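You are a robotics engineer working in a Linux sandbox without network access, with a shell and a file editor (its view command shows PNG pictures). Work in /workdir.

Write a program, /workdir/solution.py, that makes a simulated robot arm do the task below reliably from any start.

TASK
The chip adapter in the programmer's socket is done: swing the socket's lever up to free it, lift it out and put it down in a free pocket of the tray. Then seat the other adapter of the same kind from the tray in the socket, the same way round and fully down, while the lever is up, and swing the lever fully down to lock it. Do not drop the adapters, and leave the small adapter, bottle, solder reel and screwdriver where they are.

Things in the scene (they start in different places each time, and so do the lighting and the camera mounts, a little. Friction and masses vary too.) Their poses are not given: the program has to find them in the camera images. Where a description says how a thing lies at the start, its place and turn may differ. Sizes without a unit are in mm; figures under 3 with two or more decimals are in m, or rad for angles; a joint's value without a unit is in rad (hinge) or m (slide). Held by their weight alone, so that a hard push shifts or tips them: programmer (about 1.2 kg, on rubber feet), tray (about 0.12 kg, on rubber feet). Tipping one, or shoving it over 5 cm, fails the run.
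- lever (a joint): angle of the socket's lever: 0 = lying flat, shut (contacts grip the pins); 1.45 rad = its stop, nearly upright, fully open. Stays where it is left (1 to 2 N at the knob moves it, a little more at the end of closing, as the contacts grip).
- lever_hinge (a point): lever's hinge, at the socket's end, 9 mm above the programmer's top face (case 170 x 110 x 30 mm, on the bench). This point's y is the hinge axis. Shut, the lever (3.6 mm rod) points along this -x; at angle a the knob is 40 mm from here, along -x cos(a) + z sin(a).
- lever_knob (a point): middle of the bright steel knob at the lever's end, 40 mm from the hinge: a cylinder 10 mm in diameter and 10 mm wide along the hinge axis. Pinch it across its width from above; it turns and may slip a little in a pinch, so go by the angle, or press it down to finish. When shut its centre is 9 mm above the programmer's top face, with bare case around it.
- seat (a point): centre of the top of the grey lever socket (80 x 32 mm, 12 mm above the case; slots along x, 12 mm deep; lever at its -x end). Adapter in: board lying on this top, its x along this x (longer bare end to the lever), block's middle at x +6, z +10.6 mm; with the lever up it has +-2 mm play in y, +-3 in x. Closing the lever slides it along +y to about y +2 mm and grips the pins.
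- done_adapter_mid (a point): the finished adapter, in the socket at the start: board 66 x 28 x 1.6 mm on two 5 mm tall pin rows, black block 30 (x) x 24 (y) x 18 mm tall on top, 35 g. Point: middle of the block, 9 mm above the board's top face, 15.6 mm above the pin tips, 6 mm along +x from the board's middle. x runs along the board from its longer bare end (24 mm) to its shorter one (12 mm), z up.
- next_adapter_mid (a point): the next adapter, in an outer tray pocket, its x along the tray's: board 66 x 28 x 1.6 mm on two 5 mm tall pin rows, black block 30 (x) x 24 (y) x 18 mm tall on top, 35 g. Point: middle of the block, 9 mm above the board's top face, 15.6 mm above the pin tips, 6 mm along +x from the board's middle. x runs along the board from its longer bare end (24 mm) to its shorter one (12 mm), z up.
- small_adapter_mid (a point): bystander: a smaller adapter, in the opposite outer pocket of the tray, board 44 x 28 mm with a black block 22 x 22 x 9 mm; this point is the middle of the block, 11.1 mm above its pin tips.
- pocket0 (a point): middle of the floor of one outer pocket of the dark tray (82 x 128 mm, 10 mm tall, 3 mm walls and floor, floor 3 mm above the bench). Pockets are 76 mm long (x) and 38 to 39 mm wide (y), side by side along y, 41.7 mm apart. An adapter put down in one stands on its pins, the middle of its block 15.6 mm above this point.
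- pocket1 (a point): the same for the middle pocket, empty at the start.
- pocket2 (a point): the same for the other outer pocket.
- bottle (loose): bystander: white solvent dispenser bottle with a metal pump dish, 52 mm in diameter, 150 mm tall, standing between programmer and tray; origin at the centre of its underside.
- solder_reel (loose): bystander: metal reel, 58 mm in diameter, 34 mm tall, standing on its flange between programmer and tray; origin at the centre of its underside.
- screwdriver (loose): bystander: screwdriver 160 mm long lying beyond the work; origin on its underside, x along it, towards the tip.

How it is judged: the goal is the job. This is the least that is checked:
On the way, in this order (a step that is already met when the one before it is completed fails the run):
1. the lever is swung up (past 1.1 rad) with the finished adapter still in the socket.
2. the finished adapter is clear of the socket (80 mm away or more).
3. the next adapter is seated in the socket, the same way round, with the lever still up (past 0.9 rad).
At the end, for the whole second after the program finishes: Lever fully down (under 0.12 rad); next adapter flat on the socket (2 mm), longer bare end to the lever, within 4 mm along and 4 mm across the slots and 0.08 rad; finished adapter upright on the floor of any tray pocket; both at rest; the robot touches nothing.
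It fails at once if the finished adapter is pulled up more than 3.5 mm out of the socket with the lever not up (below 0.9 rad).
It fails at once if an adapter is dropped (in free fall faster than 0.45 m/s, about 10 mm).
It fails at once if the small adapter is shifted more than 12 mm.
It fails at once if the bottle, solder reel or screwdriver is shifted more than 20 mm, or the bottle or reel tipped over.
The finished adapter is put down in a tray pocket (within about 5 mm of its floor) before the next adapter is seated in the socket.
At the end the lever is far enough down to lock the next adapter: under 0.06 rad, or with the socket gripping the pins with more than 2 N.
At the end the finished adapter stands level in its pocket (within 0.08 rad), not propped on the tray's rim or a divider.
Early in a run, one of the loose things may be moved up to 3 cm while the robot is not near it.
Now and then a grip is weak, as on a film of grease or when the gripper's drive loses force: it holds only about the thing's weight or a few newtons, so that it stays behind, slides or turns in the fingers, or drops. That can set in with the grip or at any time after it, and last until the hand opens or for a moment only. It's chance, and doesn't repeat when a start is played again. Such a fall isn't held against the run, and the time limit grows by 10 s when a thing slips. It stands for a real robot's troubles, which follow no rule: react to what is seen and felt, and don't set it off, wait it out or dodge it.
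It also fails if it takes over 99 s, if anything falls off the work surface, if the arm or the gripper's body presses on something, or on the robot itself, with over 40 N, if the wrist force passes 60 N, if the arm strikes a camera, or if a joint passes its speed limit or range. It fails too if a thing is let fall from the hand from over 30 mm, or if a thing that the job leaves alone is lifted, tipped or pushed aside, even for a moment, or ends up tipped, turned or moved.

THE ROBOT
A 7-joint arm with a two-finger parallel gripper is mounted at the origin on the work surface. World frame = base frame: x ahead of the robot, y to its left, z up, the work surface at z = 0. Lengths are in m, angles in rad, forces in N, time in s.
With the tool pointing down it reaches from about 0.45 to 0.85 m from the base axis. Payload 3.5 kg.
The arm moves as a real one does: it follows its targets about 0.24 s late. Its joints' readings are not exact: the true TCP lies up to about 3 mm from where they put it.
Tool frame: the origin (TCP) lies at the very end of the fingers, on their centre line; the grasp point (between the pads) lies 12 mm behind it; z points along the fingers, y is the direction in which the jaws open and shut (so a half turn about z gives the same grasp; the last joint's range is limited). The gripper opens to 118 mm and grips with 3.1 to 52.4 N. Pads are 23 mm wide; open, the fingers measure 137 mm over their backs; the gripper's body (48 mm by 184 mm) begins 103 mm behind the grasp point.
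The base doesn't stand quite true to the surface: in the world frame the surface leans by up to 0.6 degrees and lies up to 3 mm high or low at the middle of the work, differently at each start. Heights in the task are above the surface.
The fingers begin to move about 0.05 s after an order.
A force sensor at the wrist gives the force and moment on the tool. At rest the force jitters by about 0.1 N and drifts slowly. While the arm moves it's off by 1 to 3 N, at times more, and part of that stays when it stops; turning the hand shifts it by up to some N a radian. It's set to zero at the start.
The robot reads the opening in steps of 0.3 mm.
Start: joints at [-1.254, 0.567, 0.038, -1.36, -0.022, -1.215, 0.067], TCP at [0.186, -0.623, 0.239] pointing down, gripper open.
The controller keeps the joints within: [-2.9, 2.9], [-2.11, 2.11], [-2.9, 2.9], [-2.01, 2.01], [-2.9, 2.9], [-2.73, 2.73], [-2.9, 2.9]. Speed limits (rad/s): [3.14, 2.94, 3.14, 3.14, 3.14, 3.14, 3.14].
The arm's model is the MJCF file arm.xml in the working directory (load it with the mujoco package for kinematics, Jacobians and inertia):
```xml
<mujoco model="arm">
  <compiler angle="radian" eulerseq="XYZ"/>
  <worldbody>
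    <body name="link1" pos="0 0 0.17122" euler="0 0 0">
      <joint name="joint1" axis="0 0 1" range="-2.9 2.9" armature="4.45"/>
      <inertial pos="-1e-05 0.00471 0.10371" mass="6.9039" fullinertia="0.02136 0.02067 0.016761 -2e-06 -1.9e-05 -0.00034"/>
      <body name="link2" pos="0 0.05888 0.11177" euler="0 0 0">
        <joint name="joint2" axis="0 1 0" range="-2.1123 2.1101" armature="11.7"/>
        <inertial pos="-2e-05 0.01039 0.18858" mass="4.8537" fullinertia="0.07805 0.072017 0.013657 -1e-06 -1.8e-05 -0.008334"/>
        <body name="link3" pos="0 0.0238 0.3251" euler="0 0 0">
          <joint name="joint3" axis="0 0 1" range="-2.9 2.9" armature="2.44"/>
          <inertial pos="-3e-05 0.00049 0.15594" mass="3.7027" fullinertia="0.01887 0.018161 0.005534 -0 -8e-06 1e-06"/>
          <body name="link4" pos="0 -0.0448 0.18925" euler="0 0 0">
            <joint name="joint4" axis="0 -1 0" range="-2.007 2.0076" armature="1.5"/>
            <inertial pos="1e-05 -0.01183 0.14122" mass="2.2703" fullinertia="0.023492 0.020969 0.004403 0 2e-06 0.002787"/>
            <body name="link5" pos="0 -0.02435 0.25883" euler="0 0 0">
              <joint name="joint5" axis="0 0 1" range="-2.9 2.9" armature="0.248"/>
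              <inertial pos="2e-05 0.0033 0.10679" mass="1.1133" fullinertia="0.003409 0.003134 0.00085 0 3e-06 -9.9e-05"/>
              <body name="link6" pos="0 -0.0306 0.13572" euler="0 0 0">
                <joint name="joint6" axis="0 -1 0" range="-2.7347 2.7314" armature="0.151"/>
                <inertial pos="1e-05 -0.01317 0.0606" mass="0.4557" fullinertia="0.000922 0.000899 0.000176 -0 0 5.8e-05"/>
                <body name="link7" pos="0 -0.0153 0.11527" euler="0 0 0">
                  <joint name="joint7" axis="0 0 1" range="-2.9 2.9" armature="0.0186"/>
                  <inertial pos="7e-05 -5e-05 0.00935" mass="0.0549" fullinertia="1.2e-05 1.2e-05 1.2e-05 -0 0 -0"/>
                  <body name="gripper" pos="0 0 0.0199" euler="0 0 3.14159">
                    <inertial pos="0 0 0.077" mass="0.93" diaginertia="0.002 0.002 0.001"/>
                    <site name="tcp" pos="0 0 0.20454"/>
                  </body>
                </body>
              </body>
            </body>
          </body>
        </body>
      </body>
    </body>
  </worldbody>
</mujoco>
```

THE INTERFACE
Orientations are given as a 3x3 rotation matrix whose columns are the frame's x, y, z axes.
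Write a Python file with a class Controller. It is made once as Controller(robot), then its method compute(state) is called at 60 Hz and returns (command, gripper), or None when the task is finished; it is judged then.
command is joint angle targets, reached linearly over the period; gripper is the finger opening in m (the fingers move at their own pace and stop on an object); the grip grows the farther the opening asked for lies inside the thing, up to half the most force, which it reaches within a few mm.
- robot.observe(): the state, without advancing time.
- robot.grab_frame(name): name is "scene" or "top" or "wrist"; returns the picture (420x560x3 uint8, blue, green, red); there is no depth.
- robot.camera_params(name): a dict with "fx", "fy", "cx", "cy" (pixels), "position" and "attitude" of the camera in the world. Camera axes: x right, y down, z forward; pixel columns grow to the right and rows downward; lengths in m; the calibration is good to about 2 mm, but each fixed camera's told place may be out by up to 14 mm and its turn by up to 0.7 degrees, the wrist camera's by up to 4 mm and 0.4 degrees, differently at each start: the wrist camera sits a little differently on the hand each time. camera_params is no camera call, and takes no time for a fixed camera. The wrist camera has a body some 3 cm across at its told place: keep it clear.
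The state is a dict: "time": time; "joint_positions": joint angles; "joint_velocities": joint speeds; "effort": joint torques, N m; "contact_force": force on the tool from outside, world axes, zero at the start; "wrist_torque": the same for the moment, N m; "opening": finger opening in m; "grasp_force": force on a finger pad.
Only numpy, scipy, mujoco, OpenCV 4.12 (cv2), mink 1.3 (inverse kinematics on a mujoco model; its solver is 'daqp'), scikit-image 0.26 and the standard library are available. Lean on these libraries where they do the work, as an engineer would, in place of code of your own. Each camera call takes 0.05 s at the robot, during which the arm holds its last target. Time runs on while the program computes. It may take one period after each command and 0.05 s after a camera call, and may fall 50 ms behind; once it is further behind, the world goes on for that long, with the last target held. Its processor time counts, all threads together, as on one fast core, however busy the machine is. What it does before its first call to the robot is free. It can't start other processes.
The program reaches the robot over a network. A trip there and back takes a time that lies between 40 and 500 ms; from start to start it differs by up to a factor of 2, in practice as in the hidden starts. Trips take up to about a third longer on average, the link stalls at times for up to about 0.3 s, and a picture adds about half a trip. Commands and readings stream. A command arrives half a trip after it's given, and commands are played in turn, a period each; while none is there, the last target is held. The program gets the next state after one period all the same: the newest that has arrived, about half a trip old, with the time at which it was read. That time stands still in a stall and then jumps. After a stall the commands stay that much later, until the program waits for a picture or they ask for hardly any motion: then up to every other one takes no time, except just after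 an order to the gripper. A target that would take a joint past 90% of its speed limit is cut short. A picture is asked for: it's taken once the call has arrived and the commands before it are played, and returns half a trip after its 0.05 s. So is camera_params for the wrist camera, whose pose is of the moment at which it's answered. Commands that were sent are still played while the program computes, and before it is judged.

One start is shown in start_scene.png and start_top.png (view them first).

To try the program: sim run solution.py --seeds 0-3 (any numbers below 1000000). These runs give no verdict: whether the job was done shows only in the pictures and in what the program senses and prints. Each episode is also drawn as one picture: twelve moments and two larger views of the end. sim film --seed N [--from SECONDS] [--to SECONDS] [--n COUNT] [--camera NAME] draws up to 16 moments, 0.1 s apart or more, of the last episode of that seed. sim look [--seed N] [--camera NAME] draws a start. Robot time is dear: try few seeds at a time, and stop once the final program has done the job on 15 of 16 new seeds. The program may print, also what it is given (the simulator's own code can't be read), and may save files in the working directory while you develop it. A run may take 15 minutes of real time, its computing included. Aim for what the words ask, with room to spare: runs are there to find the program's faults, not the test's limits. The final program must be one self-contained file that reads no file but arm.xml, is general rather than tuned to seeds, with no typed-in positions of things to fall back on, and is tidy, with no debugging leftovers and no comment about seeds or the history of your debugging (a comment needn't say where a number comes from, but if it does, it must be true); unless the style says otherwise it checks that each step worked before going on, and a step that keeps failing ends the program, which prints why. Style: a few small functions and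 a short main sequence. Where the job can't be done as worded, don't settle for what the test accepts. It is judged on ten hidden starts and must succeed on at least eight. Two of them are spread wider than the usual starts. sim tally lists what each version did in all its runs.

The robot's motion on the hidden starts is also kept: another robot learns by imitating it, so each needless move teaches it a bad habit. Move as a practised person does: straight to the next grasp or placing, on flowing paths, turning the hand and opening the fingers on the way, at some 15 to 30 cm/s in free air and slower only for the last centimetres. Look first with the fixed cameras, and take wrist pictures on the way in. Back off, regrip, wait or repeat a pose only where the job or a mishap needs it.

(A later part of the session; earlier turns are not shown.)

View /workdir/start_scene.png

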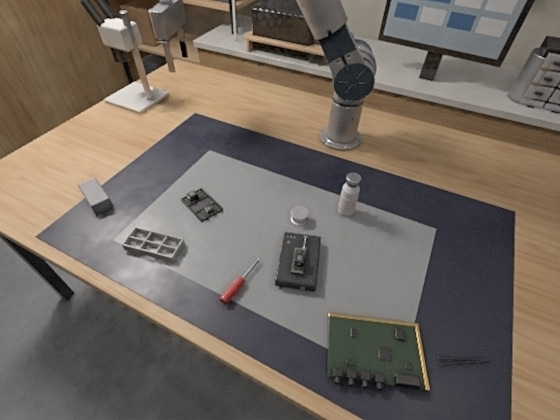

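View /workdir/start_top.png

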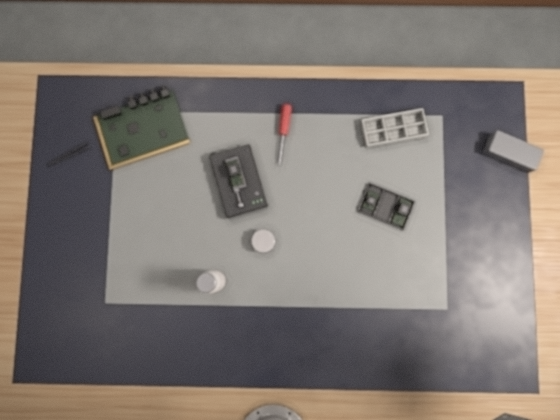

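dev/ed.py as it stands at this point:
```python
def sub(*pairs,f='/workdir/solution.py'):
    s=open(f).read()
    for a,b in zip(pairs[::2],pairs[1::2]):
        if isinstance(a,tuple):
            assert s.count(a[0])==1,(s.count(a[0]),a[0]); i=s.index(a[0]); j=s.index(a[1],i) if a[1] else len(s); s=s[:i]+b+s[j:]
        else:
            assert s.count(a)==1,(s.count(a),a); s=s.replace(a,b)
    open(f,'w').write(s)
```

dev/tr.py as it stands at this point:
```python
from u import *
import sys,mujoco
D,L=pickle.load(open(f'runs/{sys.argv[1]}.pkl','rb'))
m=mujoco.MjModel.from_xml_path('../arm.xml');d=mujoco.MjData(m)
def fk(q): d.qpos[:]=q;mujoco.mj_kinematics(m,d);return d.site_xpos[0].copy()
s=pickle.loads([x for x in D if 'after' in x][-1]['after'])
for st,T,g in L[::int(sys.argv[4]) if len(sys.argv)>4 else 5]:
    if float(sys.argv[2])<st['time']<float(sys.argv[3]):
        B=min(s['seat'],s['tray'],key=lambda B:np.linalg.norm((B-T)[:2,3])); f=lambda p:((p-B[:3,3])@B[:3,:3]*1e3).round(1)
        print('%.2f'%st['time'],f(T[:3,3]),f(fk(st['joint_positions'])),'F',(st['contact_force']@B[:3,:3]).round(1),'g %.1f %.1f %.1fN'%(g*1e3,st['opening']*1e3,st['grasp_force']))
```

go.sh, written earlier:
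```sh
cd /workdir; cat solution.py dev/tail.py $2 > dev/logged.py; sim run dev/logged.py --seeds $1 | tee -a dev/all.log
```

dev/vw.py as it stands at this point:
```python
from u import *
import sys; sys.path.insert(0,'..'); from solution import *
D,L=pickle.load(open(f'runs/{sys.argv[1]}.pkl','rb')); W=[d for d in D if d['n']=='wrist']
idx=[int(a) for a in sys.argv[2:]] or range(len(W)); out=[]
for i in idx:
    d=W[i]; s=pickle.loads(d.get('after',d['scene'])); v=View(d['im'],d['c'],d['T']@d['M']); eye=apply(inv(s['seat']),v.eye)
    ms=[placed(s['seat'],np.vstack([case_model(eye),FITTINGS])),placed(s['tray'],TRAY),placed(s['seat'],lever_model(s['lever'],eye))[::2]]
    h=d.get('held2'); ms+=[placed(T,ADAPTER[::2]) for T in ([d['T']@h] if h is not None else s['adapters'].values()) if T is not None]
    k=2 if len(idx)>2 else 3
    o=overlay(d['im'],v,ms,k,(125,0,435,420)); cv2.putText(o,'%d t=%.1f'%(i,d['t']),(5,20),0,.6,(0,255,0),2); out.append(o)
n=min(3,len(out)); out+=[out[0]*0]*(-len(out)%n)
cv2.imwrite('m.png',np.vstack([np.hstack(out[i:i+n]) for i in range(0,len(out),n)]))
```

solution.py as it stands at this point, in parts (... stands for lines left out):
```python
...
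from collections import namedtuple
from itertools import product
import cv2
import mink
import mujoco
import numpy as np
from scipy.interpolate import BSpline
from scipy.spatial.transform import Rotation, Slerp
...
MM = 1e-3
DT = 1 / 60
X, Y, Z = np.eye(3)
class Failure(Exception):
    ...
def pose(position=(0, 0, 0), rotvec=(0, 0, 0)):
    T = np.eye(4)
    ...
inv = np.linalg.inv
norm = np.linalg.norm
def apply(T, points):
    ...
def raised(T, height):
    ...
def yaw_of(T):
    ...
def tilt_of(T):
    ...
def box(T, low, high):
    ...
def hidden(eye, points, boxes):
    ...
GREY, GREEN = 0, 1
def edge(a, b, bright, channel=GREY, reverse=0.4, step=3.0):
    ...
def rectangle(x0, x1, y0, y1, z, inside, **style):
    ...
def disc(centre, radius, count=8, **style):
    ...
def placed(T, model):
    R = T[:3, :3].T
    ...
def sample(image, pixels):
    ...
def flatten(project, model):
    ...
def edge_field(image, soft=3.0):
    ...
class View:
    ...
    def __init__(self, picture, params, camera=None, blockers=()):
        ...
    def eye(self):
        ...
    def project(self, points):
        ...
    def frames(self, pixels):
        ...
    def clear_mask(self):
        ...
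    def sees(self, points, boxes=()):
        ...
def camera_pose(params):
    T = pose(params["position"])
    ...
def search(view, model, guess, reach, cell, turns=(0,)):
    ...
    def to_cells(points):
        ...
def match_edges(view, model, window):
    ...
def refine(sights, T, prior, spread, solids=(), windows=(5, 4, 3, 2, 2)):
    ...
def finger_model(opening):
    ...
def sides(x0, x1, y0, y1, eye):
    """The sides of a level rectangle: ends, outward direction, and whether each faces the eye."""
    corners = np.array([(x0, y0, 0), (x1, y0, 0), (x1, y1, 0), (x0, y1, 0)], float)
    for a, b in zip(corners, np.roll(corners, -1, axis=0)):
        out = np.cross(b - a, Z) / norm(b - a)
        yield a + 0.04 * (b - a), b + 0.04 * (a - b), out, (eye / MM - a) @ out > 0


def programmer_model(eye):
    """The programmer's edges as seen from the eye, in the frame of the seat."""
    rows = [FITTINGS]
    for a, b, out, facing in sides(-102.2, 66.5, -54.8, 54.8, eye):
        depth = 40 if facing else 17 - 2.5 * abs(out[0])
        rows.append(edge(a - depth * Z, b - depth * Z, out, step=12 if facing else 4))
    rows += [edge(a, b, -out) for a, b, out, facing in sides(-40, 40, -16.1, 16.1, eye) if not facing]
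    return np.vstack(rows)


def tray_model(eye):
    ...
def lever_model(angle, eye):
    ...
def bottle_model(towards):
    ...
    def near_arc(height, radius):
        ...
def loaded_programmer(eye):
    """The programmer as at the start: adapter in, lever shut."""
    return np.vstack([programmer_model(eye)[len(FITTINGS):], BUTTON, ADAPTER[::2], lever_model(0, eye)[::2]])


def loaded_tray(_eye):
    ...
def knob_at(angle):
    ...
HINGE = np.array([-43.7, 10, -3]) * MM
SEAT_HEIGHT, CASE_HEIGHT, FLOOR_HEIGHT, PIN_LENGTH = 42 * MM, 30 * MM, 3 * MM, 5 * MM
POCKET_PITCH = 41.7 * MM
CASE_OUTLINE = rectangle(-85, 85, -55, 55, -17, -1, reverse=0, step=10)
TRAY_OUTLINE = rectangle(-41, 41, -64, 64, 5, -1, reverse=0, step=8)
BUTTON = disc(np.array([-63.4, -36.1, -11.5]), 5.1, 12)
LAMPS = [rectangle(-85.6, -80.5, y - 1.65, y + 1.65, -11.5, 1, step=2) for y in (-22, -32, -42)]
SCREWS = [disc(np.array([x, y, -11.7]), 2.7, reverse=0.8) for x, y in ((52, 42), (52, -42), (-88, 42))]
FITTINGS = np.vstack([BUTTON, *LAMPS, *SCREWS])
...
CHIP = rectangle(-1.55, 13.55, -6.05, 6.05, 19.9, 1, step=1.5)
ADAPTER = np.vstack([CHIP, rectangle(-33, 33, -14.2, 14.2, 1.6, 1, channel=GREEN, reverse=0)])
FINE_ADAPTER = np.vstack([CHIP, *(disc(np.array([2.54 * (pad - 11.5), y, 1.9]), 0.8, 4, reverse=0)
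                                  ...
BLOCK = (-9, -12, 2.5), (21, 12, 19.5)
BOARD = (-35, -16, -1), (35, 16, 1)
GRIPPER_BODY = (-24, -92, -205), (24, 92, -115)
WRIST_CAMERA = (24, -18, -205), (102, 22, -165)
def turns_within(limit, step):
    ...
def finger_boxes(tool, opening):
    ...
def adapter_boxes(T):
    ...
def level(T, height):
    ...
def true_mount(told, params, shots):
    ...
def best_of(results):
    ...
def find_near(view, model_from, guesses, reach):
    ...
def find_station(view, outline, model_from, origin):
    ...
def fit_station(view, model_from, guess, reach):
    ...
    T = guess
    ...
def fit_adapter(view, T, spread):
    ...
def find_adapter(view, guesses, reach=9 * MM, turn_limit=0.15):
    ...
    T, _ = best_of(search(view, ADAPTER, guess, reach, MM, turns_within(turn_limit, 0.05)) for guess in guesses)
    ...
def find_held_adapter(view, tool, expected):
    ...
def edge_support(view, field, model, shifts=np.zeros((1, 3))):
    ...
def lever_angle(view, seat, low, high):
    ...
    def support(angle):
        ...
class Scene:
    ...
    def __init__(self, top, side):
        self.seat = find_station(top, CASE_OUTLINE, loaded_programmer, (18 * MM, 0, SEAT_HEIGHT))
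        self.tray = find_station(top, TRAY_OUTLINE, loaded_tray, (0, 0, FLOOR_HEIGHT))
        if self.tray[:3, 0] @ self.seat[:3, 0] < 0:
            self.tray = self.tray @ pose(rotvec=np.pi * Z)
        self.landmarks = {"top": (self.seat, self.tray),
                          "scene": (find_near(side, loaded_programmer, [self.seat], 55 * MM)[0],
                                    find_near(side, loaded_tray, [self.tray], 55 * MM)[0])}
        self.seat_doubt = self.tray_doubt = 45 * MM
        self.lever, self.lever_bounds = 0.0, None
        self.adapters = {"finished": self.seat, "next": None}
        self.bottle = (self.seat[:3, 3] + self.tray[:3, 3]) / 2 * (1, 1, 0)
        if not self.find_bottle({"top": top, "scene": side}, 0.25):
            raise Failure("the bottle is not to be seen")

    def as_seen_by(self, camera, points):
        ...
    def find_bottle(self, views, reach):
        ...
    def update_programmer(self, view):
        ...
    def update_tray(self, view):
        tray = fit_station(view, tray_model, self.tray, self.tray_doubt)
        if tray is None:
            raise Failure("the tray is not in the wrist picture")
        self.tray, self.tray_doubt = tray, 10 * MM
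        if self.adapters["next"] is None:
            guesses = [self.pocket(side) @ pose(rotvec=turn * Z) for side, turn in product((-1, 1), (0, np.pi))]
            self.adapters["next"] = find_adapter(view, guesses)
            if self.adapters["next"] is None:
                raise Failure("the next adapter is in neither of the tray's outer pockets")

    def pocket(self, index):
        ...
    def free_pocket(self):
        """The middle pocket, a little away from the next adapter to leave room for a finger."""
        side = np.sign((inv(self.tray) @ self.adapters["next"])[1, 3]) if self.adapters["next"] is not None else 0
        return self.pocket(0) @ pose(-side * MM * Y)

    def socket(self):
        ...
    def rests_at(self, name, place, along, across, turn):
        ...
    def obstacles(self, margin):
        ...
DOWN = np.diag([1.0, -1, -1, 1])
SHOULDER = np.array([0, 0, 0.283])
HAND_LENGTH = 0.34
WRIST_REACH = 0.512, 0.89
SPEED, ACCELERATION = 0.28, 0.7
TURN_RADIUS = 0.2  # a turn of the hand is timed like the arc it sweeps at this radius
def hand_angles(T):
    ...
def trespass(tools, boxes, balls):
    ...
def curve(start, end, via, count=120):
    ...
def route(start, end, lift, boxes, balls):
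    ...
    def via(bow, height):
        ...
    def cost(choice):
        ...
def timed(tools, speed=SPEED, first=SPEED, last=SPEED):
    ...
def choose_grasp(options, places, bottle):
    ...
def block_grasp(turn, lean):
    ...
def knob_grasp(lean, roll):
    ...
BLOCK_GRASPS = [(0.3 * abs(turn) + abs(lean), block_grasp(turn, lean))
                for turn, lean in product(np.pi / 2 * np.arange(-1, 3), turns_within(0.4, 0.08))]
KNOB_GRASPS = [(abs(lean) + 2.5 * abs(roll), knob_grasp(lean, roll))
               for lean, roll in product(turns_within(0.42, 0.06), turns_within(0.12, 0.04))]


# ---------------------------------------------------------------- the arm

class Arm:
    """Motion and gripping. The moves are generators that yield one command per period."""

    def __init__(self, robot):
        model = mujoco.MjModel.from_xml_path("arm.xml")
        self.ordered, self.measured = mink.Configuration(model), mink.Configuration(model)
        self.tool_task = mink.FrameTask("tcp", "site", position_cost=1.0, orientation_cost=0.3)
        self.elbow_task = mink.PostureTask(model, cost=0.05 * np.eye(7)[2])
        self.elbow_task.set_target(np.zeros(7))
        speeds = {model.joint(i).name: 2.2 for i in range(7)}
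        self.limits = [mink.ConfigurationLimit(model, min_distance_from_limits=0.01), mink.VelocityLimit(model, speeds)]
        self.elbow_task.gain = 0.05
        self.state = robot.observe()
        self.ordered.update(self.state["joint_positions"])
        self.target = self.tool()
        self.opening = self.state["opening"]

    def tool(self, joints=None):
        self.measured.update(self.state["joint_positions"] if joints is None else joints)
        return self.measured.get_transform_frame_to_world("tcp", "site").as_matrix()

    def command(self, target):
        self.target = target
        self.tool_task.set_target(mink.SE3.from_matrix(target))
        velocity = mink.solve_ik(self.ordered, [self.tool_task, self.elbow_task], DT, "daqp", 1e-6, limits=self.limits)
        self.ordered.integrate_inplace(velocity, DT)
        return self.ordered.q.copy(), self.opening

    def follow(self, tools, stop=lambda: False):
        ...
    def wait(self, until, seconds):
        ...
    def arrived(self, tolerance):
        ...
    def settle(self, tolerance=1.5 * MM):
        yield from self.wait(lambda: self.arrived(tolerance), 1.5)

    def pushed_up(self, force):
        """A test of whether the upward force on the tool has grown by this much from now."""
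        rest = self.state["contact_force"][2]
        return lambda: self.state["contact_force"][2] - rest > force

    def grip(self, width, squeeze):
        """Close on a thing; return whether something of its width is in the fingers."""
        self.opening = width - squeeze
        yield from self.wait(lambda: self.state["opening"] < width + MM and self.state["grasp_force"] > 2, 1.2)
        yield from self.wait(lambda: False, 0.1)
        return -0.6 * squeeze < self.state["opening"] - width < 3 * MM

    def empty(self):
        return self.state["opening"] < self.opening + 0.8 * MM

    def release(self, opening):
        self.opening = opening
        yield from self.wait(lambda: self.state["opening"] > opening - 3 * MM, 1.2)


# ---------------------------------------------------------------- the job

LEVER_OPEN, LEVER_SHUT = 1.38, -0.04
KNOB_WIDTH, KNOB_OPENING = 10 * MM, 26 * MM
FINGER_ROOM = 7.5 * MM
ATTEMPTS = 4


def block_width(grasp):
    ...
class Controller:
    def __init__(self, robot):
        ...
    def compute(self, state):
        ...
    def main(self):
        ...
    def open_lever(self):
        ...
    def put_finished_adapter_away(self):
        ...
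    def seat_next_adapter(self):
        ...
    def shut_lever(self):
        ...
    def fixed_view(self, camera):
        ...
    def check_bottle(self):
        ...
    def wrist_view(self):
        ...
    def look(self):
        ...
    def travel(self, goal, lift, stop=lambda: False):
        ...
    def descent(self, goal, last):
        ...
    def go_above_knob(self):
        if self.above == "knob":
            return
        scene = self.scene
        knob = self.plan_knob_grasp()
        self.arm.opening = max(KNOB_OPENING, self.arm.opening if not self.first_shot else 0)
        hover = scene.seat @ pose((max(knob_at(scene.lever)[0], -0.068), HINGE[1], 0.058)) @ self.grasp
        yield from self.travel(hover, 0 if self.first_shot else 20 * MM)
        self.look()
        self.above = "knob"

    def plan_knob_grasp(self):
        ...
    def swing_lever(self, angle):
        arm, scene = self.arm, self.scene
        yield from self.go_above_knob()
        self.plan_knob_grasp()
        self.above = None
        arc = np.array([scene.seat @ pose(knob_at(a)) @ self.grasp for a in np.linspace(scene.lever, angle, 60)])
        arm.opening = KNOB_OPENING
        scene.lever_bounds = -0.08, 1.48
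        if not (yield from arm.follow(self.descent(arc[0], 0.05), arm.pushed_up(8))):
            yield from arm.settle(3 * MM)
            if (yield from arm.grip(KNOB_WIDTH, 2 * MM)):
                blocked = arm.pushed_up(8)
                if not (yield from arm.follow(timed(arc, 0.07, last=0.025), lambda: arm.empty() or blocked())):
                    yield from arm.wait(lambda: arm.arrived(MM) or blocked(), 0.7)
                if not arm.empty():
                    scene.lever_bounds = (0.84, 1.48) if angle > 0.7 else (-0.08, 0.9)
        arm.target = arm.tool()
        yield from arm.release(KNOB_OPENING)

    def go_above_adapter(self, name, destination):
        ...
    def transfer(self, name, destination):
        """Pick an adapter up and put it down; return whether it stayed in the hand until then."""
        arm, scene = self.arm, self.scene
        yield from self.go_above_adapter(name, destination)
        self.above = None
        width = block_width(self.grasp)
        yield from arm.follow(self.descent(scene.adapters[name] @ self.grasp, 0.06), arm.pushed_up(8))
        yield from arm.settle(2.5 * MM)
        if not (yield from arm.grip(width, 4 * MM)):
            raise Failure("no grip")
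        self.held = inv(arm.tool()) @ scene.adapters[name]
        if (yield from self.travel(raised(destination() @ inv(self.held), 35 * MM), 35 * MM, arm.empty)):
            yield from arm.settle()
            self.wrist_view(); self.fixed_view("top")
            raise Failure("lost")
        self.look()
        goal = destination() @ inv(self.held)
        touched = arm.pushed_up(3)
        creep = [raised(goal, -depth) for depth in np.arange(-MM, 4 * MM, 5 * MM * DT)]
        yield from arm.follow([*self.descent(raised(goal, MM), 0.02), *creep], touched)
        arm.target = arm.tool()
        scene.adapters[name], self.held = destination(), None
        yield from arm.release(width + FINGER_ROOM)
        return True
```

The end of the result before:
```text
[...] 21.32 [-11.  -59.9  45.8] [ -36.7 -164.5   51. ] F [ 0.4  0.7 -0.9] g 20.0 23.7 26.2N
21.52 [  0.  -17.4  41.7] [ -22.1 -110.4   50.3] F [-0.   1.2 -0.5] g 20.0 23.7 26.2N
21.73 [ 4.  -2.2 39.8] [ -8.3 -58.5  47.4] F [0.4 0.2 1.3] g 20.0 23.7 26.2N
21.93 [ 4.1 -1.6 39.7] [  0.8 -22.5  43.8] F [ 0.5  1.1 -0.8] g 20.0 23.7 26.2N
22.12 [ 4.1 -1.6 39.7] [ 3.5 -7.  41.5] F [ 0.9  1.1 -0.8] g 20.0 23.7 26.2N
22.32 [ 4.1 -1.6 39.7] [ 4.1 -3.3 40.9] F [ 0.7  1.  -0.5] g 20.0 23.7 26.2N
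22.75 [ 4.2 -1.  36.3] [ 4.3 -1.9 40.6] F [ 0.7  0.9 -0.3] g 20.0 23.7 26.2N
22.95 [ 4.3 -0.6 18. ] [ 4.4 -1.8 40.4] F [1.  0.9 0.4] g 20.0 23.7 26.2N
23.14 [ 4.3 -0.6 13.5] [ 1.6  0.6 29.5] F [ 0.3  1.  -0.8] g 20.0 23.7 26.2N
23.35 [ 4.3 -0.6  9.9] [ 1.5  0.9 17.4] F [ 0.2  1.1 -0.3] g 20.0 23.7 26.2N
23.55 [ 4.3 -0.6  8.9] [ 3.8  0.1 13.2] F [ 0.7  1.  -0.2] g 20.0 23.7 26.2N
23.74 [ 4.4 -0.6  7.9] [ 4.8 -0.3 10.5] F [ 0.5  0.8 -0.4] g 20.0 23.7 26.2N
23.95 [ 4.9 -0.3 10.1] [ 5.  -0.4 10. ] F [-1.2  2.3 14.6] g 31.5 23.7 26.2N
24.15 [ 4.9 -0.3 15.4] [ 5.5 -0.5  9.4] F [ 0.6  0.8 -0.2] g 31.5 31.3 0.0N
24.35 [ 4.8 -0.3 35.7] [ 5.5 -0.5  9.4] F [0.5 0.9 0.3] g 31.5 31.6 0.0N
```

```bash
cd /workdir/dev; python - <<'E'
from ed import sub
sub('class Arm:','''LEAD = 0.09  # s of the arm's lag that the commands make up for
STICTION = np.array([8, 6, 4, 9, 3, 6, 2]) * 1e-4  # rad s of error that a joint's servo needs to overcome friction


class Arm:''',
'''        self.opening = self.state["opening"]

''','''        self.opening = self.state["opening"]
        self.heading = np.zeros(7)  # the way each joint last moved, -1 to 1
        self.primed = np.zeros(7)  # the way its servo has been wound up against friction, -1 to 1
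        self.pace = np.zeros(7)

''',
'''        return self.ordered.q.copy(), self.opening
''','''        self.pace += 0.5 * (velocity - self.pace)
        return self.ordered.q + LEAD * self.pace + self.breakaway(velocity), self.opening

    def breakaway(self, velocity):
        """A brief push for joints that reverse; they would stick and bend the tool's path."""
        self.heading = np.clip(self.heading + velocity * DT / 4e-4, -1, 1)
        change = np.clip(0.5 * (self.heading - self.primed), -0.3, 0.3)
        self.primed += change
        return STICTION * change / DT

    def stay(self):
        """Make the place that the arm has reached its target."""
        self.ordered.update(self.state["joint_positions"])
        self.target = self.tool()
''',
('    def grip(self','    def release'),'''    def grip(self, width, squeeze):
        """Close on a thing; return whether something of its width is in the fingers."""
        self.opening = width - squeeze
        yield from self.wait(lambda: self.state["opening"] < width + MM and self.state["grasp_force"] > 2, 1.2)
        return not self.empty() and self.state["opening"] < width + 3 * MM

    def empty(self):
        return self.state["opening"] < self.opening + 0.8 * MM and self.state["grasp_force"] < 0.1

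''',
'1.38, -0.04','1.43, -0.07',
'pose((max(knob_at(scene.lever)[0], -0.068), HINGE[1], 0.058))','pose((-0.068 if self.first_shot else -0.05, MM, 0.058))',
('''            if (yield from arm.grip(KNOB_WIDTH''','        yield from arm.release(KNOB_OPENING)'),'''            blocked, shut = arm.pushed_up(22), arm.pushed_up(8)
            if (yield from arm.grip(KNOB_WIDTH, 0.9 * MM)):
                if not (yield from arm.follow(timed(arc, 0.055, last=0.02), lambda: arm.empty() or blocked())):
                    yield from arm.wait(lambda: arm.arrived(MM) or (shut() and arm.arrived(3 * MM)), 0.6)
                if not arm.empty() and arm.arrived(6 * MM):
                    scene.lever_bounds = (0.84, 1.48) if angle > 0.7 else (-0.08, 0.9)
        arm.stay()
''',
'''        arm.target = arm.tool()
''','''        arm.stay()
''',
'''        side = np.sign((inv(self.tray) @ self.adapters["next"])[1, 3]) if self.adapters["next"] is not None else 0
        return self.pocket(0) @ pose(-side * MM * Y)''','''        return self.pocket(0) @ pose(-self.next_side * MM * Y)''',
'''outer pockets")
''','''outer pockets")
            self.next_side = np.sign((inv(tray) @ self.adapters["next"])[1, 3])
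''',
'''"next": None}
''','''"next": None}
        self.next_side = 0
''')
sub("np.vstack([case_model(eye),FITTINGS])","programmer_model(eye)","TRAY)","tray_model(apply(inv(s['tray']),v.eye)))",f='vw.py')
E
bash go.sh 0-1; python tr.py 425217 5.6 13 6; python tr.py 407651 19 30 6
```

```text
seed 0: ran (28.32 s, 0.87 s of it while the program computed)
  peaks (forces smoothed over 0.04 s; joint_speed as a share of its limit): {'wrist_N': 12.24, 'joint_speed': 0.25}
  printed:
    tag 425217
    rough [671.9, -140.6, 42.0, 0.0, 0.0, -33.8] [600.5, 203.1, 3.0, 0.0, 0.0, 13.8] [454. -14.   0.]
    4.3 seat [661.3, -140.2, 42.3, 0.2, 0.2, -33.3] lev 0.00 ('f', [0.1, 2.0, -0.0, 0.0, 0.0, 0.0]) [0.88, 0.88, 0.88, 0.89, 1.0, 0.89, 1.0] cpu 0.13 [454. -14.]
    9.2 seat [659.9, -138.1, 42.2, 0.2, 0.0, -33.4] lev 1.41 ('f', [0.5, 2.0, 0.1, 0.0, 0.2, -0.1]) [0.79, 0.79, 0.8, 0.96, 0.8, 0.96] cpu 0.09 [444. -14.]
    12.9 tray [587.6, 201.3, 10.0, 0.1, -0.0, 15.9] lev 1.41 ('held', [0.6, 0.1, 0.0, -0.0, -0.1, 0.2]) [1.0, 0.97, 0.85, 0.85, 0.94, 1.0, 0.9, 0.97] cpu 0.09 [444. -14.]
    15.6 tray [587.7, 200.6, 9.4, -0.0, 0.1, 15.9] lev 1.41 ('f', [0.2, -1.2, 0.6, 0.2, -0.1, -0.1]) ('n', [2.4, 41.8, 0.8, 0.2, -0.1, -0.2]) [0.9, 0.92, 1.0, 0.97, 1.0, 0.97, 0.92, 0.95, 0.83, 0.96] cpu 0.08 [447. -14.]
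    19.4 seat [660.3, -136.9, 42.0, 0.1, -0.0, -33.3] lev 1.41 ('held', [-0.6, 0.1, -0.4, 0.2, 0.1, 0.0]) [0.97, 1.0, 0.89, 0.89] cpu 0.06 [447. -14.]
    22.3 seat [660.9, -137.6, 42.2, 0.1, 0.2, -33.3] lev 1.41 ('n', [-0.6, 1.1, -0.1, 0.0, -0.2, -0.0]) [0.96, 0.95, 0.89, 1.0, 0.88, 1.0] cpu 0.06 [447. -14.]
    26.9 seat [660.8, -137.8, 42.1, 0.2, 0.2, -33.2] lev 0.00 ('n', [-0.6, 2.0, -0.1, -0.1, -0.2, 0.0]) [0.91, 0.91, 0.91, 1.0, 0.89, 1.0] cpu 0.10 [447. -14.]
    The adapters are swapped and the lever is locked.
seed 1: ran (30.42 s, 0.96 s of it while the program computed)
  peaks (forces smoothed over 0.04 s; joint_speed as a share of its limit): {'wrist_N': 15.9, 'joint_speed': 0.3}
  printed:
    tag 407651
    rough [518.1, 138.0, 42.0, 0.0, 0.0, 30.4] [614.8, -152.0, 3.0, 0.0, 0.0, -4.6] [461. -32.   0.]
    5.6 seat [526.4, 119.3, 41.3, 0.0, 0.1, 30.9] lev 0.00 ('f', [0.1, 2.0, -0.0, 0.0, 0.0, -0.3]) [0.85, 0.96, 0.96, 0.87, 1.0, 0.87, 0.99] cpu 0.14 [461. -32.]
    10.6 seat [525.6, 118.3, 41.0, 0.2, 0.1, 31.0] lev 1.38 ('f', [0.7, 2.0, 0.3, -0.1, 0.1, 0.1]) [0.91, 0.91, 0.79, 1.0, 0.79, 1.0] cpu 0.11 [468. -49.]
    14.3 tray [624.6, -171.0, 5.7, 0.0, 0.1, -6.2] lev 1.38 ('held', [-0.5, 0.2, -1.3, 0.2, 0.1, 0.0]) [0.96, 0.99, 0.9, 0.9, 0.89, 1.0, 0.89, 1.0] cpu 0.10 [468. -49.]
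    17.5 tray [624.7, -170.6, 5.8, 0.1, 0.1, -6.3] lev 1.38 ('f', [0.4, 1.4, -0.1, -0.1, -0.0, -0.5]) ('n', [-0.3, -41.5, -0.0, -0.1, -0.0, -0.0]) [0.92, 0.91, 0.94, 1.0, 0.95, 1.0, 0.79, 1.0, 0.79, 1.0] cpu 0.08 [472. -53.]
    21.2 seat [525.7, 118.5, 41.2, 0.1, 0.0, 31.0] lev 1.38 ('held', [-0.0, 0.1, 0.6, 0.2, 0.1, 0.2]) [0.97, 0.95, 0.93, 0.93] cpu 0.05 [472. -53.]
    24.2 seat [526.1, 119.1, 41.4, 0.2, 0.1, 31.0] lev 1.38 ('n', [-0.3, -0.3, -0.1, -0.1, -0.0, -0.3]) [0.99, 0.99, 0.78, 0.97, 0.78, 0.96] cpu 0.09 [472. -53.]
    29.0 seat [524.9, 121.1, 41.3, 0.2, 0.0, 30.1] lev 0.02 ('n', [-0.3, 1.9, -0.0, -0.1, 0.0, -0.1]) [0.96, 0.97, 0.8, 0.98, 0.8, 0.99] cpu 0.11 [472. -53.]
    The adapters are swapped and the lever is locked.
seed 0 drawn, picture: /workdir/pics/film_8_0.png
seed 1 drawn, picture: /workdir/pics/film_8_1.png
2 run
5.62 [-82.    8.3  -7.8] [-81.3   7.3  -7.4] F [-0.7 -0.5  0.2] g 9.1 11.7 0.1N
5.72 [-82.    8.3  -6.3] [-81.4   8.2  -7.4] F [0.5 0.4 0.4] g 9.1 9.7 18.4N
5.82 [-81.4   8.3  -0.9] [-81.4   8.2  -7.4] F [1.  0.1 0.3] g 9.1 9.7 21.3N
5.92 [-80.1   8.3   4.4] [-81.4   8.2  -7.2] F [ 2.2  0.1 -1.3] g 9.1 9.7 21.3N
6.02 [-78.    8.3   9.4] [-81.4   8.2  -3.7] F [ 2.6 -0.2 -5.3] g 9.1 9.7 21.3N
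6.12 [-75.4   8.3  14.2] [-81.3   8.3   1.3] F [ 2.2 -1.5 -5.9] g 9.1 9.7 21.0N
6.22 [-72.    8.3  18.5] [-80.3   8.8   6.6] F [ 1.8 -3.  -5.8] g 9.1 9.7 20.5N
6.32 [-68.1   8.3  22.4] [-78.4   9.6  11.7] F [-0.  -3.1 -5.4] g 9.1 9.7 20.0N
6.42 [-63.8   8.3  25.7] [-75.3   9.5  16.4] F [-3.  -0.8 -4.4] g 9.1 9.7 19.4N
6.52 [-59.    8.3  28.3] [-71.5   9.4  20.5] F [-5.5  0.9 -2.1] g 9.1 9.4 19.0N
6.62 [-54.5   8.3  30.1] [-66.5   9.3  24.6] F [-5.1  1.9 -1.7] g 9.1 9.4 18.7N
6.72 [-52.5   8.3  30.7] [-60.2   9.3  28.6] F [-2.4  2.5 -3.5] g 9.1 9.4 18.1N
6.82 [-50.6   8.3  31.2] [-55.6   8.9  30.7] F [-3.9  3.3 -0.9] g 9.1 9.4 17.8N
6.92 [-48.6   8.3  31.6] [-53.    8.7  31.5] F [-5.6  4.   1.9] g 9.1 9.4 17.8N
7.02 [-47.6   8.3  31.7] [-50.9   8.8  32.2] F [-4.3  3.6 -0.6] g 9.1 9.4 17.8N
7.12 [-47.6   8.3  31.7] [-48.9   8.8  32.7] F [-4.5  3.7 -0. ] g 9.1 9.4 17.7N
7.22 [-47.6   8.3  31.7] [-47.6   8.8  33. ] F [-4.3  3.8  0.2] g 9.1 9.4 17.7N
7.32 [-47.6   8.3  31.7] [-47.1   8.8  33.1] F [-4.1  3.7 -0.3] g 9.1 9.4 17.7N
7.42 [-47.6   8.3  31.7] [-47.    8.8  33.1] F [-4.2  3.6 -0.8] g 9.1 9.4 17.7N
7.52 [-47.6   8.3  31.7] [-47.    8.8  33.1] F [-4.   3.6 -0.8] g 9.1 9.4 17.7N
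7.62 [-47.6   8.3  31.7] [-47.    8.8  33.1] F [-4.1  3.7 -0.7] g 9.1 9.4 17.7N
7.72 [-47.    8.8  33.1] [-47.    8.8  33.1] F [-4.   3.8 -0.8] g 26.0 9.4 17.7N
7.82 [-47.    8.8  33.1] [-46.4   8.2  33.4] F [-0.8 -0.1 -0.2] g 26.0 16.0 0.0N
8.08 [-47.    8.8  34. ] [-46.    7.7  33.4] F [-0.4 -0.3 -0.1] g 31.5 25.9 0.0N
8.18 [-47.    8.8  39.4] [-46.    7.7  33.4] F [-0.5 -0.4 -0. ] g 31.5 26.2 0.0N
8.28 [-46.6   8.7  43.9] [-46.1   7.6  33.6] F [-0.2 -0.1 -0.7] g 31.5 30.8 0.0N
8.38 [-39.3   7.6  45.1] [-47.    7.2  37. ] F [-0.9 -0.7 -0. ] g 31.5 31.3 0.0N
8.48 [-25.2   5.5  44.9] [-46.2   7.7  41.7] F [-0.9 -0.8  0.7] g 31.5 31.3 0.0N
8.58 [-8.   2.8 42.9] [-41.3   8.7  45.2] F [-1.4 -0.2 -0.3] g 31.5 31.6 0.0N
8.68 [ 3.1  1.1 41.2] [-29.1   7.6  47.1] F [-0.9 -0.7 -0.3] g 31.5 31.6 0.0N
8.78 [ 7.3  0.5 40.5] [-13.1   5.2  46.2] F [0.6 0.3 0.1] g 31.5 31.6 0.0N
8.88 [ 7.7  0.4 40.4] [-0.6  2.7 43.8] F [-0.2 -0.6 -0.4] g 31.5 31.6 0.0N
8.98 [ 7.7  0.4 40.4] [ 5.6  1.1 41.9] F [-0.2 -0.9  0.2] g 31.5 31.6 0.0N
9.31 [ 7.2  0.6 39. ] [ 7.6  1.  41.3] F [-0.5 -0.8  0. ] g 31.5 31.6 0.0N
9.41 [ 5.9  1.3 31.3] [ 7.5  1.1 40.9] F [-0.8 -0.4  0.1] g 31.5 31.6 0.0N
9.45 [ 5.9  1.2 18.5] [ 7.4  1.1 40.7] F [-0.6 -0.5  0.1] g 31.5 31.6 0.0N
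9.61 [ 5.9  1.2 10.7] [ 6.1  2.3 34.6] F [ 0.2 -0.1  0.9] g 31.5 31.6 0.0N
9.71 [5.9 1.2 5.9] [ 5.3  2.2 26.9] F [-0.8 -0.6 -0. ] g 31.5 31.6 0.0N
9.81 [5.9 1.2 5.4] [ 5.4  2.1 17.4] F [-0.5 -0.7 -0.2] g 31.5 31.6 0.0N
9.90 [5.9 1.2 5.4] [ 5.1  2.  10.2] F [-1.1 -0.5 -0.5] g 31.5 31.6 0.0N
10.01 [5.9 1.2 5.4] [5.1 2.  5.7] F [-0.9 -0.5 -0.7] g 20.0 31.6 0.0N
10.11 [5.9 1.2 5.4] [5.4 2.1 5.2] F [-0.7 -0.4  0.1] g 20.0 29.9 0.0N
10.21 [5.9 1.2 7. ] [5.5 1.9 5.2] F [-0.1 -5.   6.5] g 20.0 23.9 26.2N
10.31 [ 5.9  1.2 12.7] [5.5 1.9 5.2] F [-0.  -5.   5.6] g 20.0 23.9 26.2N
10.40 [ 5.9  1.3 21.5] [5.4 1.9 5.4] F [-0.8 -5.1 -2.1] g 20.0 23.9 26.2N
10.51 [ 5.8  1.3 36.4] [4.8 1.8 9.2] F [-0.4 -1.  -0.7] g 20.0 23.9 26.2N
10.60 [ 5.6  1.5 47.7] [ 4.8  1.9 16.1] F [-0.  -0.6 -0.8] g 20.0 23.9 26.2N
10.71 [ 1.8  5.4 53.5] [ 4.9  2.1 30. ] F [-0.2 -0.8  0.1] g 20.0 23.9 26.2N
10.81 [-8.1 15.3 56.4] [ 5.7  2.5 43.8] F [ 0.1 -1.1  0.7] g 20.0 23.9 26.2N
10.91 [-25.2  32.5  55.5] [ 3.5  4.2 51.6] F [ 0.6 -1.2 -0.4] g 20.0 23.9 26.2N
11.01 [-44.8  52.1  52.2] [-2.4 12.  56.2] F [ 0.6 -1.6 -0. ] g 20.0 23.9 26.2N
11.11 [-64.4  71.8  49.9] [-16.8  26.3  57.4] F [ 0.5 -2.  -0.6] g 20.0 23.9 26.2N
11.21 [-84.1  91.5  48.4] [-34.9  45.4  55.9] F [-1.7 -0.3 -1.1] g 20.0 23.9 26.2N
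11.31 [-103.8  111.3   47.5] [-54.3  65.3  53.8] F [-0.2 -1.9 -0. ] g 20.0 23.9 26.2N
11.41 [  -4.4 -166.5   85.6] [  -6.7 -234.    90.4] F [-1.  -1.6 -1.8] g 20.0 23.9 26.2N
11.51 [  -2.3 -138.7   85.2] [  -4.5 -206.    89.5] F [-1.1 -0.4 -1.8] g 20.0 23.9 26.2N
11.61 [  -0.2 -110.9   82.8] [  -2.4 -178.1   89. ] F [-2.  -0.7 -0.3] g 20.0 23.9 26.2N
11.71 [  1.8 -83.5  77.9] [  -0.1 -150.2   88.6] F [-1.7 -0.7  0.2] g 20.0 23.9 26.2N
11.81 [  3.9 -56.6  70.6] [   2.  -122.3   86.5] F [-2.1 -0.7  0.2] g 20.0 23.9 26.2N
11.91 [  5.7 -32.1  61.5] [  4.6 -94.6  84. ] F [-0.7 -0.7  0.5] g 20.0 23.9 26.2N
12.01 [  7.1 -14.3  53.2] [  7.4 -67.4  79.5] F [-1.6 -0.8 -0.8] g 20.0 23.9 26.2N
12.11 [ 7.9 -3.1 47.2] [  9.6 -41.9  72.1] F [-1.1 -0.2 -0.3] g 20.0 23.9 26.2N
12.21 [ 8.3  1.1 44.8] [ 11.4 -21.4  63.8] F [-1.5 -0.5  0.2] g 20.0 23.9 26.2N
12.31 [ 8.3  2.3 44.1] [12.6 -7.4 55.7] F [-1.1  0.3 -0.6] g 20.0 23.9 26.2N
12.41 [ 8.3  2.3 44.1] [12.8 -0.5 50.1] F [-1.6  0.5 -0.9] g 20.0 23.9 26.2N
12.51 [ 8.3  2.3 44.1] [11.7  2.  47.1] F [-1.1  0.4 -0.7] g 20.0 23.9 26.2N
12.61 [ 8.3  2.3 44.1] [10.2  2.2 45.8] F [-1.3 -0.1 -0.3] g 20.0 23.9 26.2N
12.71 [ 8.3  2.3 44.1] [ 9.5  2.2 45.2] F [-1.3 -0.4 -0.3] g 20.0 23.9 26.2N
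19.03 [ -1.5 -24.   67.8] [  5.4 -40.5  39.2] F [-0.3  0.9 -0. ] g 20.0 23.9 26.2N
19.14 [-10.   -3.1  75.1] [  4.9 -40.   52.8] F [-0.3 -0.5 -0.8] g 20.0 23.9 26.2N
19.24 [-20.3  22.3  80.8] [  3.3 -34.5  62.4] F [ 1.1  0.  -0.3] g 20.0 23.9 26.2N
19.34 [-30.8  47.9  84.6] [ -1.4 -20.8  70.8] F [ 0.3 -0.1 -0.8] g 20.0 23.9 26.2N
19.44 [-41.3  73.8  86.9] [-10.4   0.6  78.4] F [0.7 0.1 0. ] g 20.0 23.9 26.2N
19.54 [-51.9  99.7  88.3] [-19.8  25.4  84.5] F [ 0.2 -0.4 -0.4] g 20.0 23.9 26.2N
19.64 [-62.4 125.6  88.8] [-29.9  51.1  88.3] F [-1.1 -0.2  0.6] g 20.0 23.9 26.2N
19.74 [ -28.9 -137.2   49.1] [ -46.7 -216.3   51.1] F [ 0.2  0.3 -0.1] g 20.0 23.9 26.2N
19.83 [ -22.1 -110.1   48.5] [ -40.3 -191.4   52.2] F [ 1.4  0.  -0.1] g 20.0 23.9 26.2N
19.94 [-15.2 -83.   47.3] [ -32.6 -162.    52.6] F [ 0.4  0.8 -0.6] g 20.0 23.9 26.2N
20.04 [ -8.3 -55.9  45.6] [ -25.6 -134.8   52.3] F [ 0.1  1.9 -0.3] g 20.0 23.9 26.2N
20.14 [ -2.3 -32.3  43.5] [ -18.5 -107.6   51.6] F [0.4 1.2 0.3] g 20.0 23.9 26.2N
20.23 [  2.  -15.4  41.6] [-12.1 -82.6  50.4] F [1.7 1.9 0. ] g 20.0 23.9 26.2N
20.34 [ 4.4 -5.8 40.4] [ -4.7 -54.   48.4] F [ 0.8  1.1 -0.3] g 20.0 23.9 26.2N
20.44 [ 5.4 -1.9 39.9] [  0.8 -32.   46.2] F [ 1.9  1.8 -1.4] g 20.0 23.9 26.2N
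20.54 [ 5.4 -1.9 39.9] [  4.7 -16.4  44.5] F [1.4 1.8 0.1] g 20.0 23.9 26.2N
20.64 [ 5.4 -1.9 39.9] [ 6.1 -7.7 43.1] F [ 0.4  1.6 -0.4] g 20.0 23.9 26.2N
20.74 [ 5.4 -1.9 39.9] [ 6.2 -4.2 42.3] F [ 0.5  1.2 -0.3] g 20.0 23.9 26.2N
20.84 [ 5.4 -1.9 39.9] [ 6.  -3.5 41.8] F [ 0.5  0.8 -0.2] g 20.0 23.9 26.2N
20.94 [ 5.4 -1.9 39.9] [ 5.5 -3.3 40.9] F [ 0.6  0.9 -0.6] g 20.0 23.9 26.2N
21.27 [ 5.4 -2.2 37.5] [ 5.3 -2.6 40.1] F [ 0.8  0.7 -0.5] g 20.0 23.9 26.2N
21.37 [ 5.4 -2.6 28.3] [ 5.3 -2.5 40.1] F [ 0.8  0.8 -0.4] g 20.0 23.9 26.2N
21.47 [ 5.4 -2.7 17. ] [ 5.5 -2.5 39.5] F [0.5 0.8 0.1] g 20.0 23.9 26.2N
21.57 [ 5.4 -2.7 12.4] [ 6.  -2.3 34.7] F [0.2 0.5 0.5] g 20.0 23.9 26.2N
21.67 [ 5.4 -2.7 10.4] [ 5.5 -2.2 24.2] F [ 0.8  0.9 -0.1] g 20.0 23.9 26.2N
21.77 [ 5.4 -2.7  8.4] [ 4.5 -2.4 14.9] F [ 0.6  0.8 -0.8] g 20.0 23.9 26.2N
21.87 [ 5.4 -2.7  6.4] [ 4.6 -2.6 11.1] F [ 0.3  0.8 -0.2] g 20.0 23.9 26.2N
21.96 [ 5.4 -2.7  5.6] [ 5.2 -2.9  9.9] F [ 0.5  1.  -0.4] g 20.0 23.9 26.2N
22.07 [ 5.4 -2.7  5.1] [ 5.4 -3.   8.1] F [ 1.1  0.7 -0.3] g 20.0 23.9 26.2N
22.17 [ 5.4 -2.7  4.6] [ 5.3 -3.1  6.4] F [ 0.9  1.  -0.4] g 20.0 23.9 26.2N
22.27 [ 5.4 -2.7  4.1] [ 5.3 -3.1  5.6] F [ 0.9  0.7 -0.3] g 20.0 23.9 26.2N
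22.37 [ 5.4 -2.7  3.6] [ 5.3 -3.1  5.1] F [ 0.6  1.  -0.2] g 20.0 23.9 26.2N
22.47 [ 5.4 -3.1  4.7] [ 5.4 -3.1  4.7] F [0.2 1.6 5.4] g 31.5 23.9 26.2N
22.57 [ 5.4 -3.1  4.7] [ 5.4 -3.2  4.6] F [ 0.3  2.  10.3] g 31.5 23.9 26.2N
22.67 [ 5.4 -3.1  4.7] [ 5.6 -3.2  4.3] F [0.9 0.6 0.4] g 31.5 27.4 0.0N
22.76 [ 5.3 -3.1  7.1] [ 5.5 -3.2  4. ] F [0.7 0.8 0.3] g 31.5 30.8 0.0N
22.87 [ 5.3 -3.1 13.1] [ 5.5 -3.2  4. ] F [0.8 0.9 0.1] g 31.5 31.3 0.0N
22.97 [ 5.3 -3.1 23.8] [ 5.4 -3.2  4.2] F [ 1.6  0.9 -0.2] g 31.5 31.3 0.0N
23.07 [ 5.2 -3.  40. ] [ 4.9 -3.1  8.4] F [ 0.9  1.1 -0.3] g 31.5 31.6 0.0N
23.17 [ 1.3 -2.9 50.8] [ 4.8 -3.  15.4] F [ 0.9  0.5 -0.8] g 31.5 31.6 0.0N
23.27 [-7.8 -2.8 54.6] [ 3.8 -3.  27.8] F [ 0.3  1.4 -0.6] g 31.5 31.6 0.0N
23.37 [-23.4  -2.6  54.7] [ 2.7 -3.6 41.5] F [0.5 0.7 0.5] g 31.5 31.6 0.0N
23.47 [-39.6  -2.4  54.6] [-2.  -4.3 51. ] F [1.2 0.5 0.6] g 31.5 31.6 0.0N
23.57 [-48.8  -2.3  54.6] [-13.5  -4.4  54.4] F [-1.5  1.3 -1.3] g 31.5 31.6 0.0N
23.67 [-51.2  -2.3  54.6] [-25.9  -4.5  54.7] F [0.9 0.7 0. ] g 31.5 31.6 0.0N
23.76 [-51.2  -2.3  54.6] [-40.2  -3.2  54.9] F [ 0.4  0.8 -0.1] g 31.5 31.6 0.0N
23.87 [-51.2  -2.3  54.6] [-48.9  -2.1  55.7] F [ 0.2  1.2 -0.1] g 31.5 31.6 0.0N
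24.26 [-51.3  -1.9  54.5] [-51.   -2.2  55. ] F [ 0.8  1.  -0.1] g 26.0 31.6 0.0N
24.36 [-51.7   3.3  52.2] [-51.1  -2.2  55. ] F [ 0.8  1.  -0.2] g 26.0 31.6 0.0N
24.46 [-52.    7.   46.7] [-51.1  -2.2  54.9] F [ 0.8  1.  -0. ] g 26.0 27.9 0.0N
24.55 [-52.    7.   39.5] [-51.1  -0.3  54.2] F [ 1.   0.5 -0.1] g 26.0 26.2 0.0N
24.66 [-52.    7.   34.6] [-51.8   3.9  50.2] F [ 0.8  1.9 -0.3] g 26.0 25.9 0.0N
24.76 [-52.   7.  33.] [-52.3   4.6  44.1] F [ 1.5  0.9 -0.7] g 26.0 25.9 0.0N
24.86 [-52.   7.  33.] [-52.5   5.1  38.2] F [0.9 0.7 0.1] g 26.0 25.9 0.0N
24.95 [-52.   7.  33.] [-52.5   5.8  34.3] F [ 1.   1.1 -0.7] g 9.1 25.9 0.0N
25.06 [-52.   7.  33.] [-52.3   6.4  33.1] F [ 0.8  1.  -0.3] g 9.1 25.9 0.0N
25.15 [-52.   7.  33.] [-52.    6.7  33. ] F [0.9 0.9 0. ] g 9.1 19.7 0.0N
25.26 [-52.   7.  33.] [-51.9   6.8  33. ] F [ 0.7 -1.8  0.2] g 9.1 10.3 1.4N
25.35 [-55.2   6.9  32.3] [-51.9   6.8  33. ] F [-0.1 -3.2  0.2] g 9.1 9.4 16.1N
25.46 [-60.4   6.8  30.5] [-51.9   6.7  33. ] F [ 0.  -3.1  0.3] g 9.1 9.4 17.1N
25.56 [-65.2   6.8  27.9] [-52.6   6.8  32.7] F [ 1.2 -3.4  5.8] g 9.1 9.4 17.2N
25.65 [-69.7   6.7  24.8] [-55.3   7.   31.9] F [ 1.1 -8.  10.3] g 9.1 9.4 17.5N
25.76 [-73.7   6.6  21. ] [-60.4   7.9  29.5] F [ -0.2 -10.1  11. ] g 9.1 9.4 18.4N
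25.86 [-77.1   6.6  16.8] [-65.4   8.8  26.1] F [ 0.1 -8.   8.5] g 9.1 9.4 19.2N
25.96 [-80.    6.5  12.1] [-69.5   9.4  22.7] F [ 0.7 -7.4  6.9] g 9.1 9.7 19.8N
26.06 [-82.2   6.5   7.1] [-72.9   9.7  19.3] F [ 1.9 -6.7  5.3] g 9.1 9.7 20.1N
26.16 [-83.6   6.5   1.8] [-75.7   9.6  15.9] F [ 0.9 -5.9  5.2] g 9.1 9.7 20.5N
26.26 [-84.2   6.5  -2.4] [-78.4   9.6  11.8] F [ 0.6 -6.1  5.5] g 9.1 9.7 20.9N
26.36 [-84.4   6.5  -4.3] [-80.7   9.6   7. ] F [-0.5 -5.8  5.3] g 9.1 9.7 21.2N
26.46 [-84.4   6.5  -6.3] [-82.3   9.6   2. ] F [-0.7 -5.8  5.2] g 9.1 9.7 21.5N
26.55 [-84.4   6.5  -8.2] [-83.1   9.6  -1.3] F [-1.3 -6.3  4.9] g 9.1 9.7 21.6N
26.66 [-84.3   6.5  -9. ] [-83.4   9.6  -3.7] F [-1.5 -6.3  5.2] g 9.1 9.7 21.7N
26.76 [-84.3   6.5  -9. ] [-83.6   9.6  -5.7] F [-1.8 -6.5  5. ] g 9.1 9.7 21.7N
26.85 [-84.3   6.5  -9. ] [-83.7   9.7  -7.2] F [-1.9 -5.3  5.2] g 9.1 9.7 21.6N
26.95 [-84.3   6.5  -9. ] [-83.7   9.7  -7.9] F [-1.7 -5.6  6.2] g 9.1 9.7 21.6N
27.06 [-84.3   6.5  -9. ] [-83.7   9.7  -8. ] F [-1.9 -5.6  6.4] g 9.1 9.7 21.6N
27.15 [-84.3   6.5  -9. ] [-83.7   9.7  -8. ] F [-2.1 -5.7  6.4] g 9.1 9.7 21.6N
27.26 [-83.7   9.7  -8. ] [-83.7   9.7  -8. ] F [-2.2 -5.7  6.3] g 26.0 9.7 21.6N
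27.36 [-83.7   9.7  -8. ] [-83.7   9.7  -8. ] F [-2.  -5.8  6.5] g 26.0 9.7 21.6N
27.46 [-83.7   9.7  -8. ] [-83.4  10.   -8.1] F [ 0.7  2.1 -0.8] g 26.0 12.3 0.0N
27.56 [-83.7   9.7  -7.5] [-83.3   9.8  -8.2] F [ 0.6  0.6 -0.2] g 26.0 23.9 0.0N
27.66 [-83.7   9.7  -2.6] [-83.3   9.8  -8.2] F [ 0.4  0.7 -0.2] g 26.0 25.6 0.0N
27.76 [-83.7   9.7   4.8] [-83.3   9.8  -8.2] F [0.5 0.8 0. ] g 26.0 25.9 0.0N
27.86 [-83.7   9.8  18.5] [-84.2  10.   -6.8] F [ 0.6  1.1 -0.6] g 26.0 25.9 0.0N
27.96 [-83.5   9.8  37.5] [-84.2   9.9  -1.4] F [ 0.9  0.9 -0. ] g 26.0 25.9 0.0N
28.06 [-80.8   8.8  50.7] [-84.6  10.2   7.7] F [ 0.5  1.2 -1. ] g 26.0 25.9 0.0N
28.16 [-74.9   6.7  54.7] [-84.6  10.1  22.9] F [ 0.9  1.7 -0.4] g 26.0 25.9 0.0N
28.26 [-63.7   2.7  54.8] [-83.1   9.5  39.9] F [-0.1  0.8  0.5] g 26.0 25.9 0.0N
28.36 [-53.9  -0.8  54.8] [-79.1   8.4  50.6] F [0.6 0.4 0.8] g 26.0 25.9 0.0N
28.45 [-50.6  -2.   54.8] [-72.4   6.5  54.1] F [0.3 1.  0.3] g 26.0 25.9 0.0N
28.56 [-50.6  -2.   54.8] [-60.6   2.5  55.1] F [0.9 0.2 0.3] g 26.0 25.9 0.0N
28.66 [-50.6  -2.   54.8] [-53.4  -0.4  54.7] F [ 1.3  0.6 -0.1] g 26.0 25.9 0.0N
```

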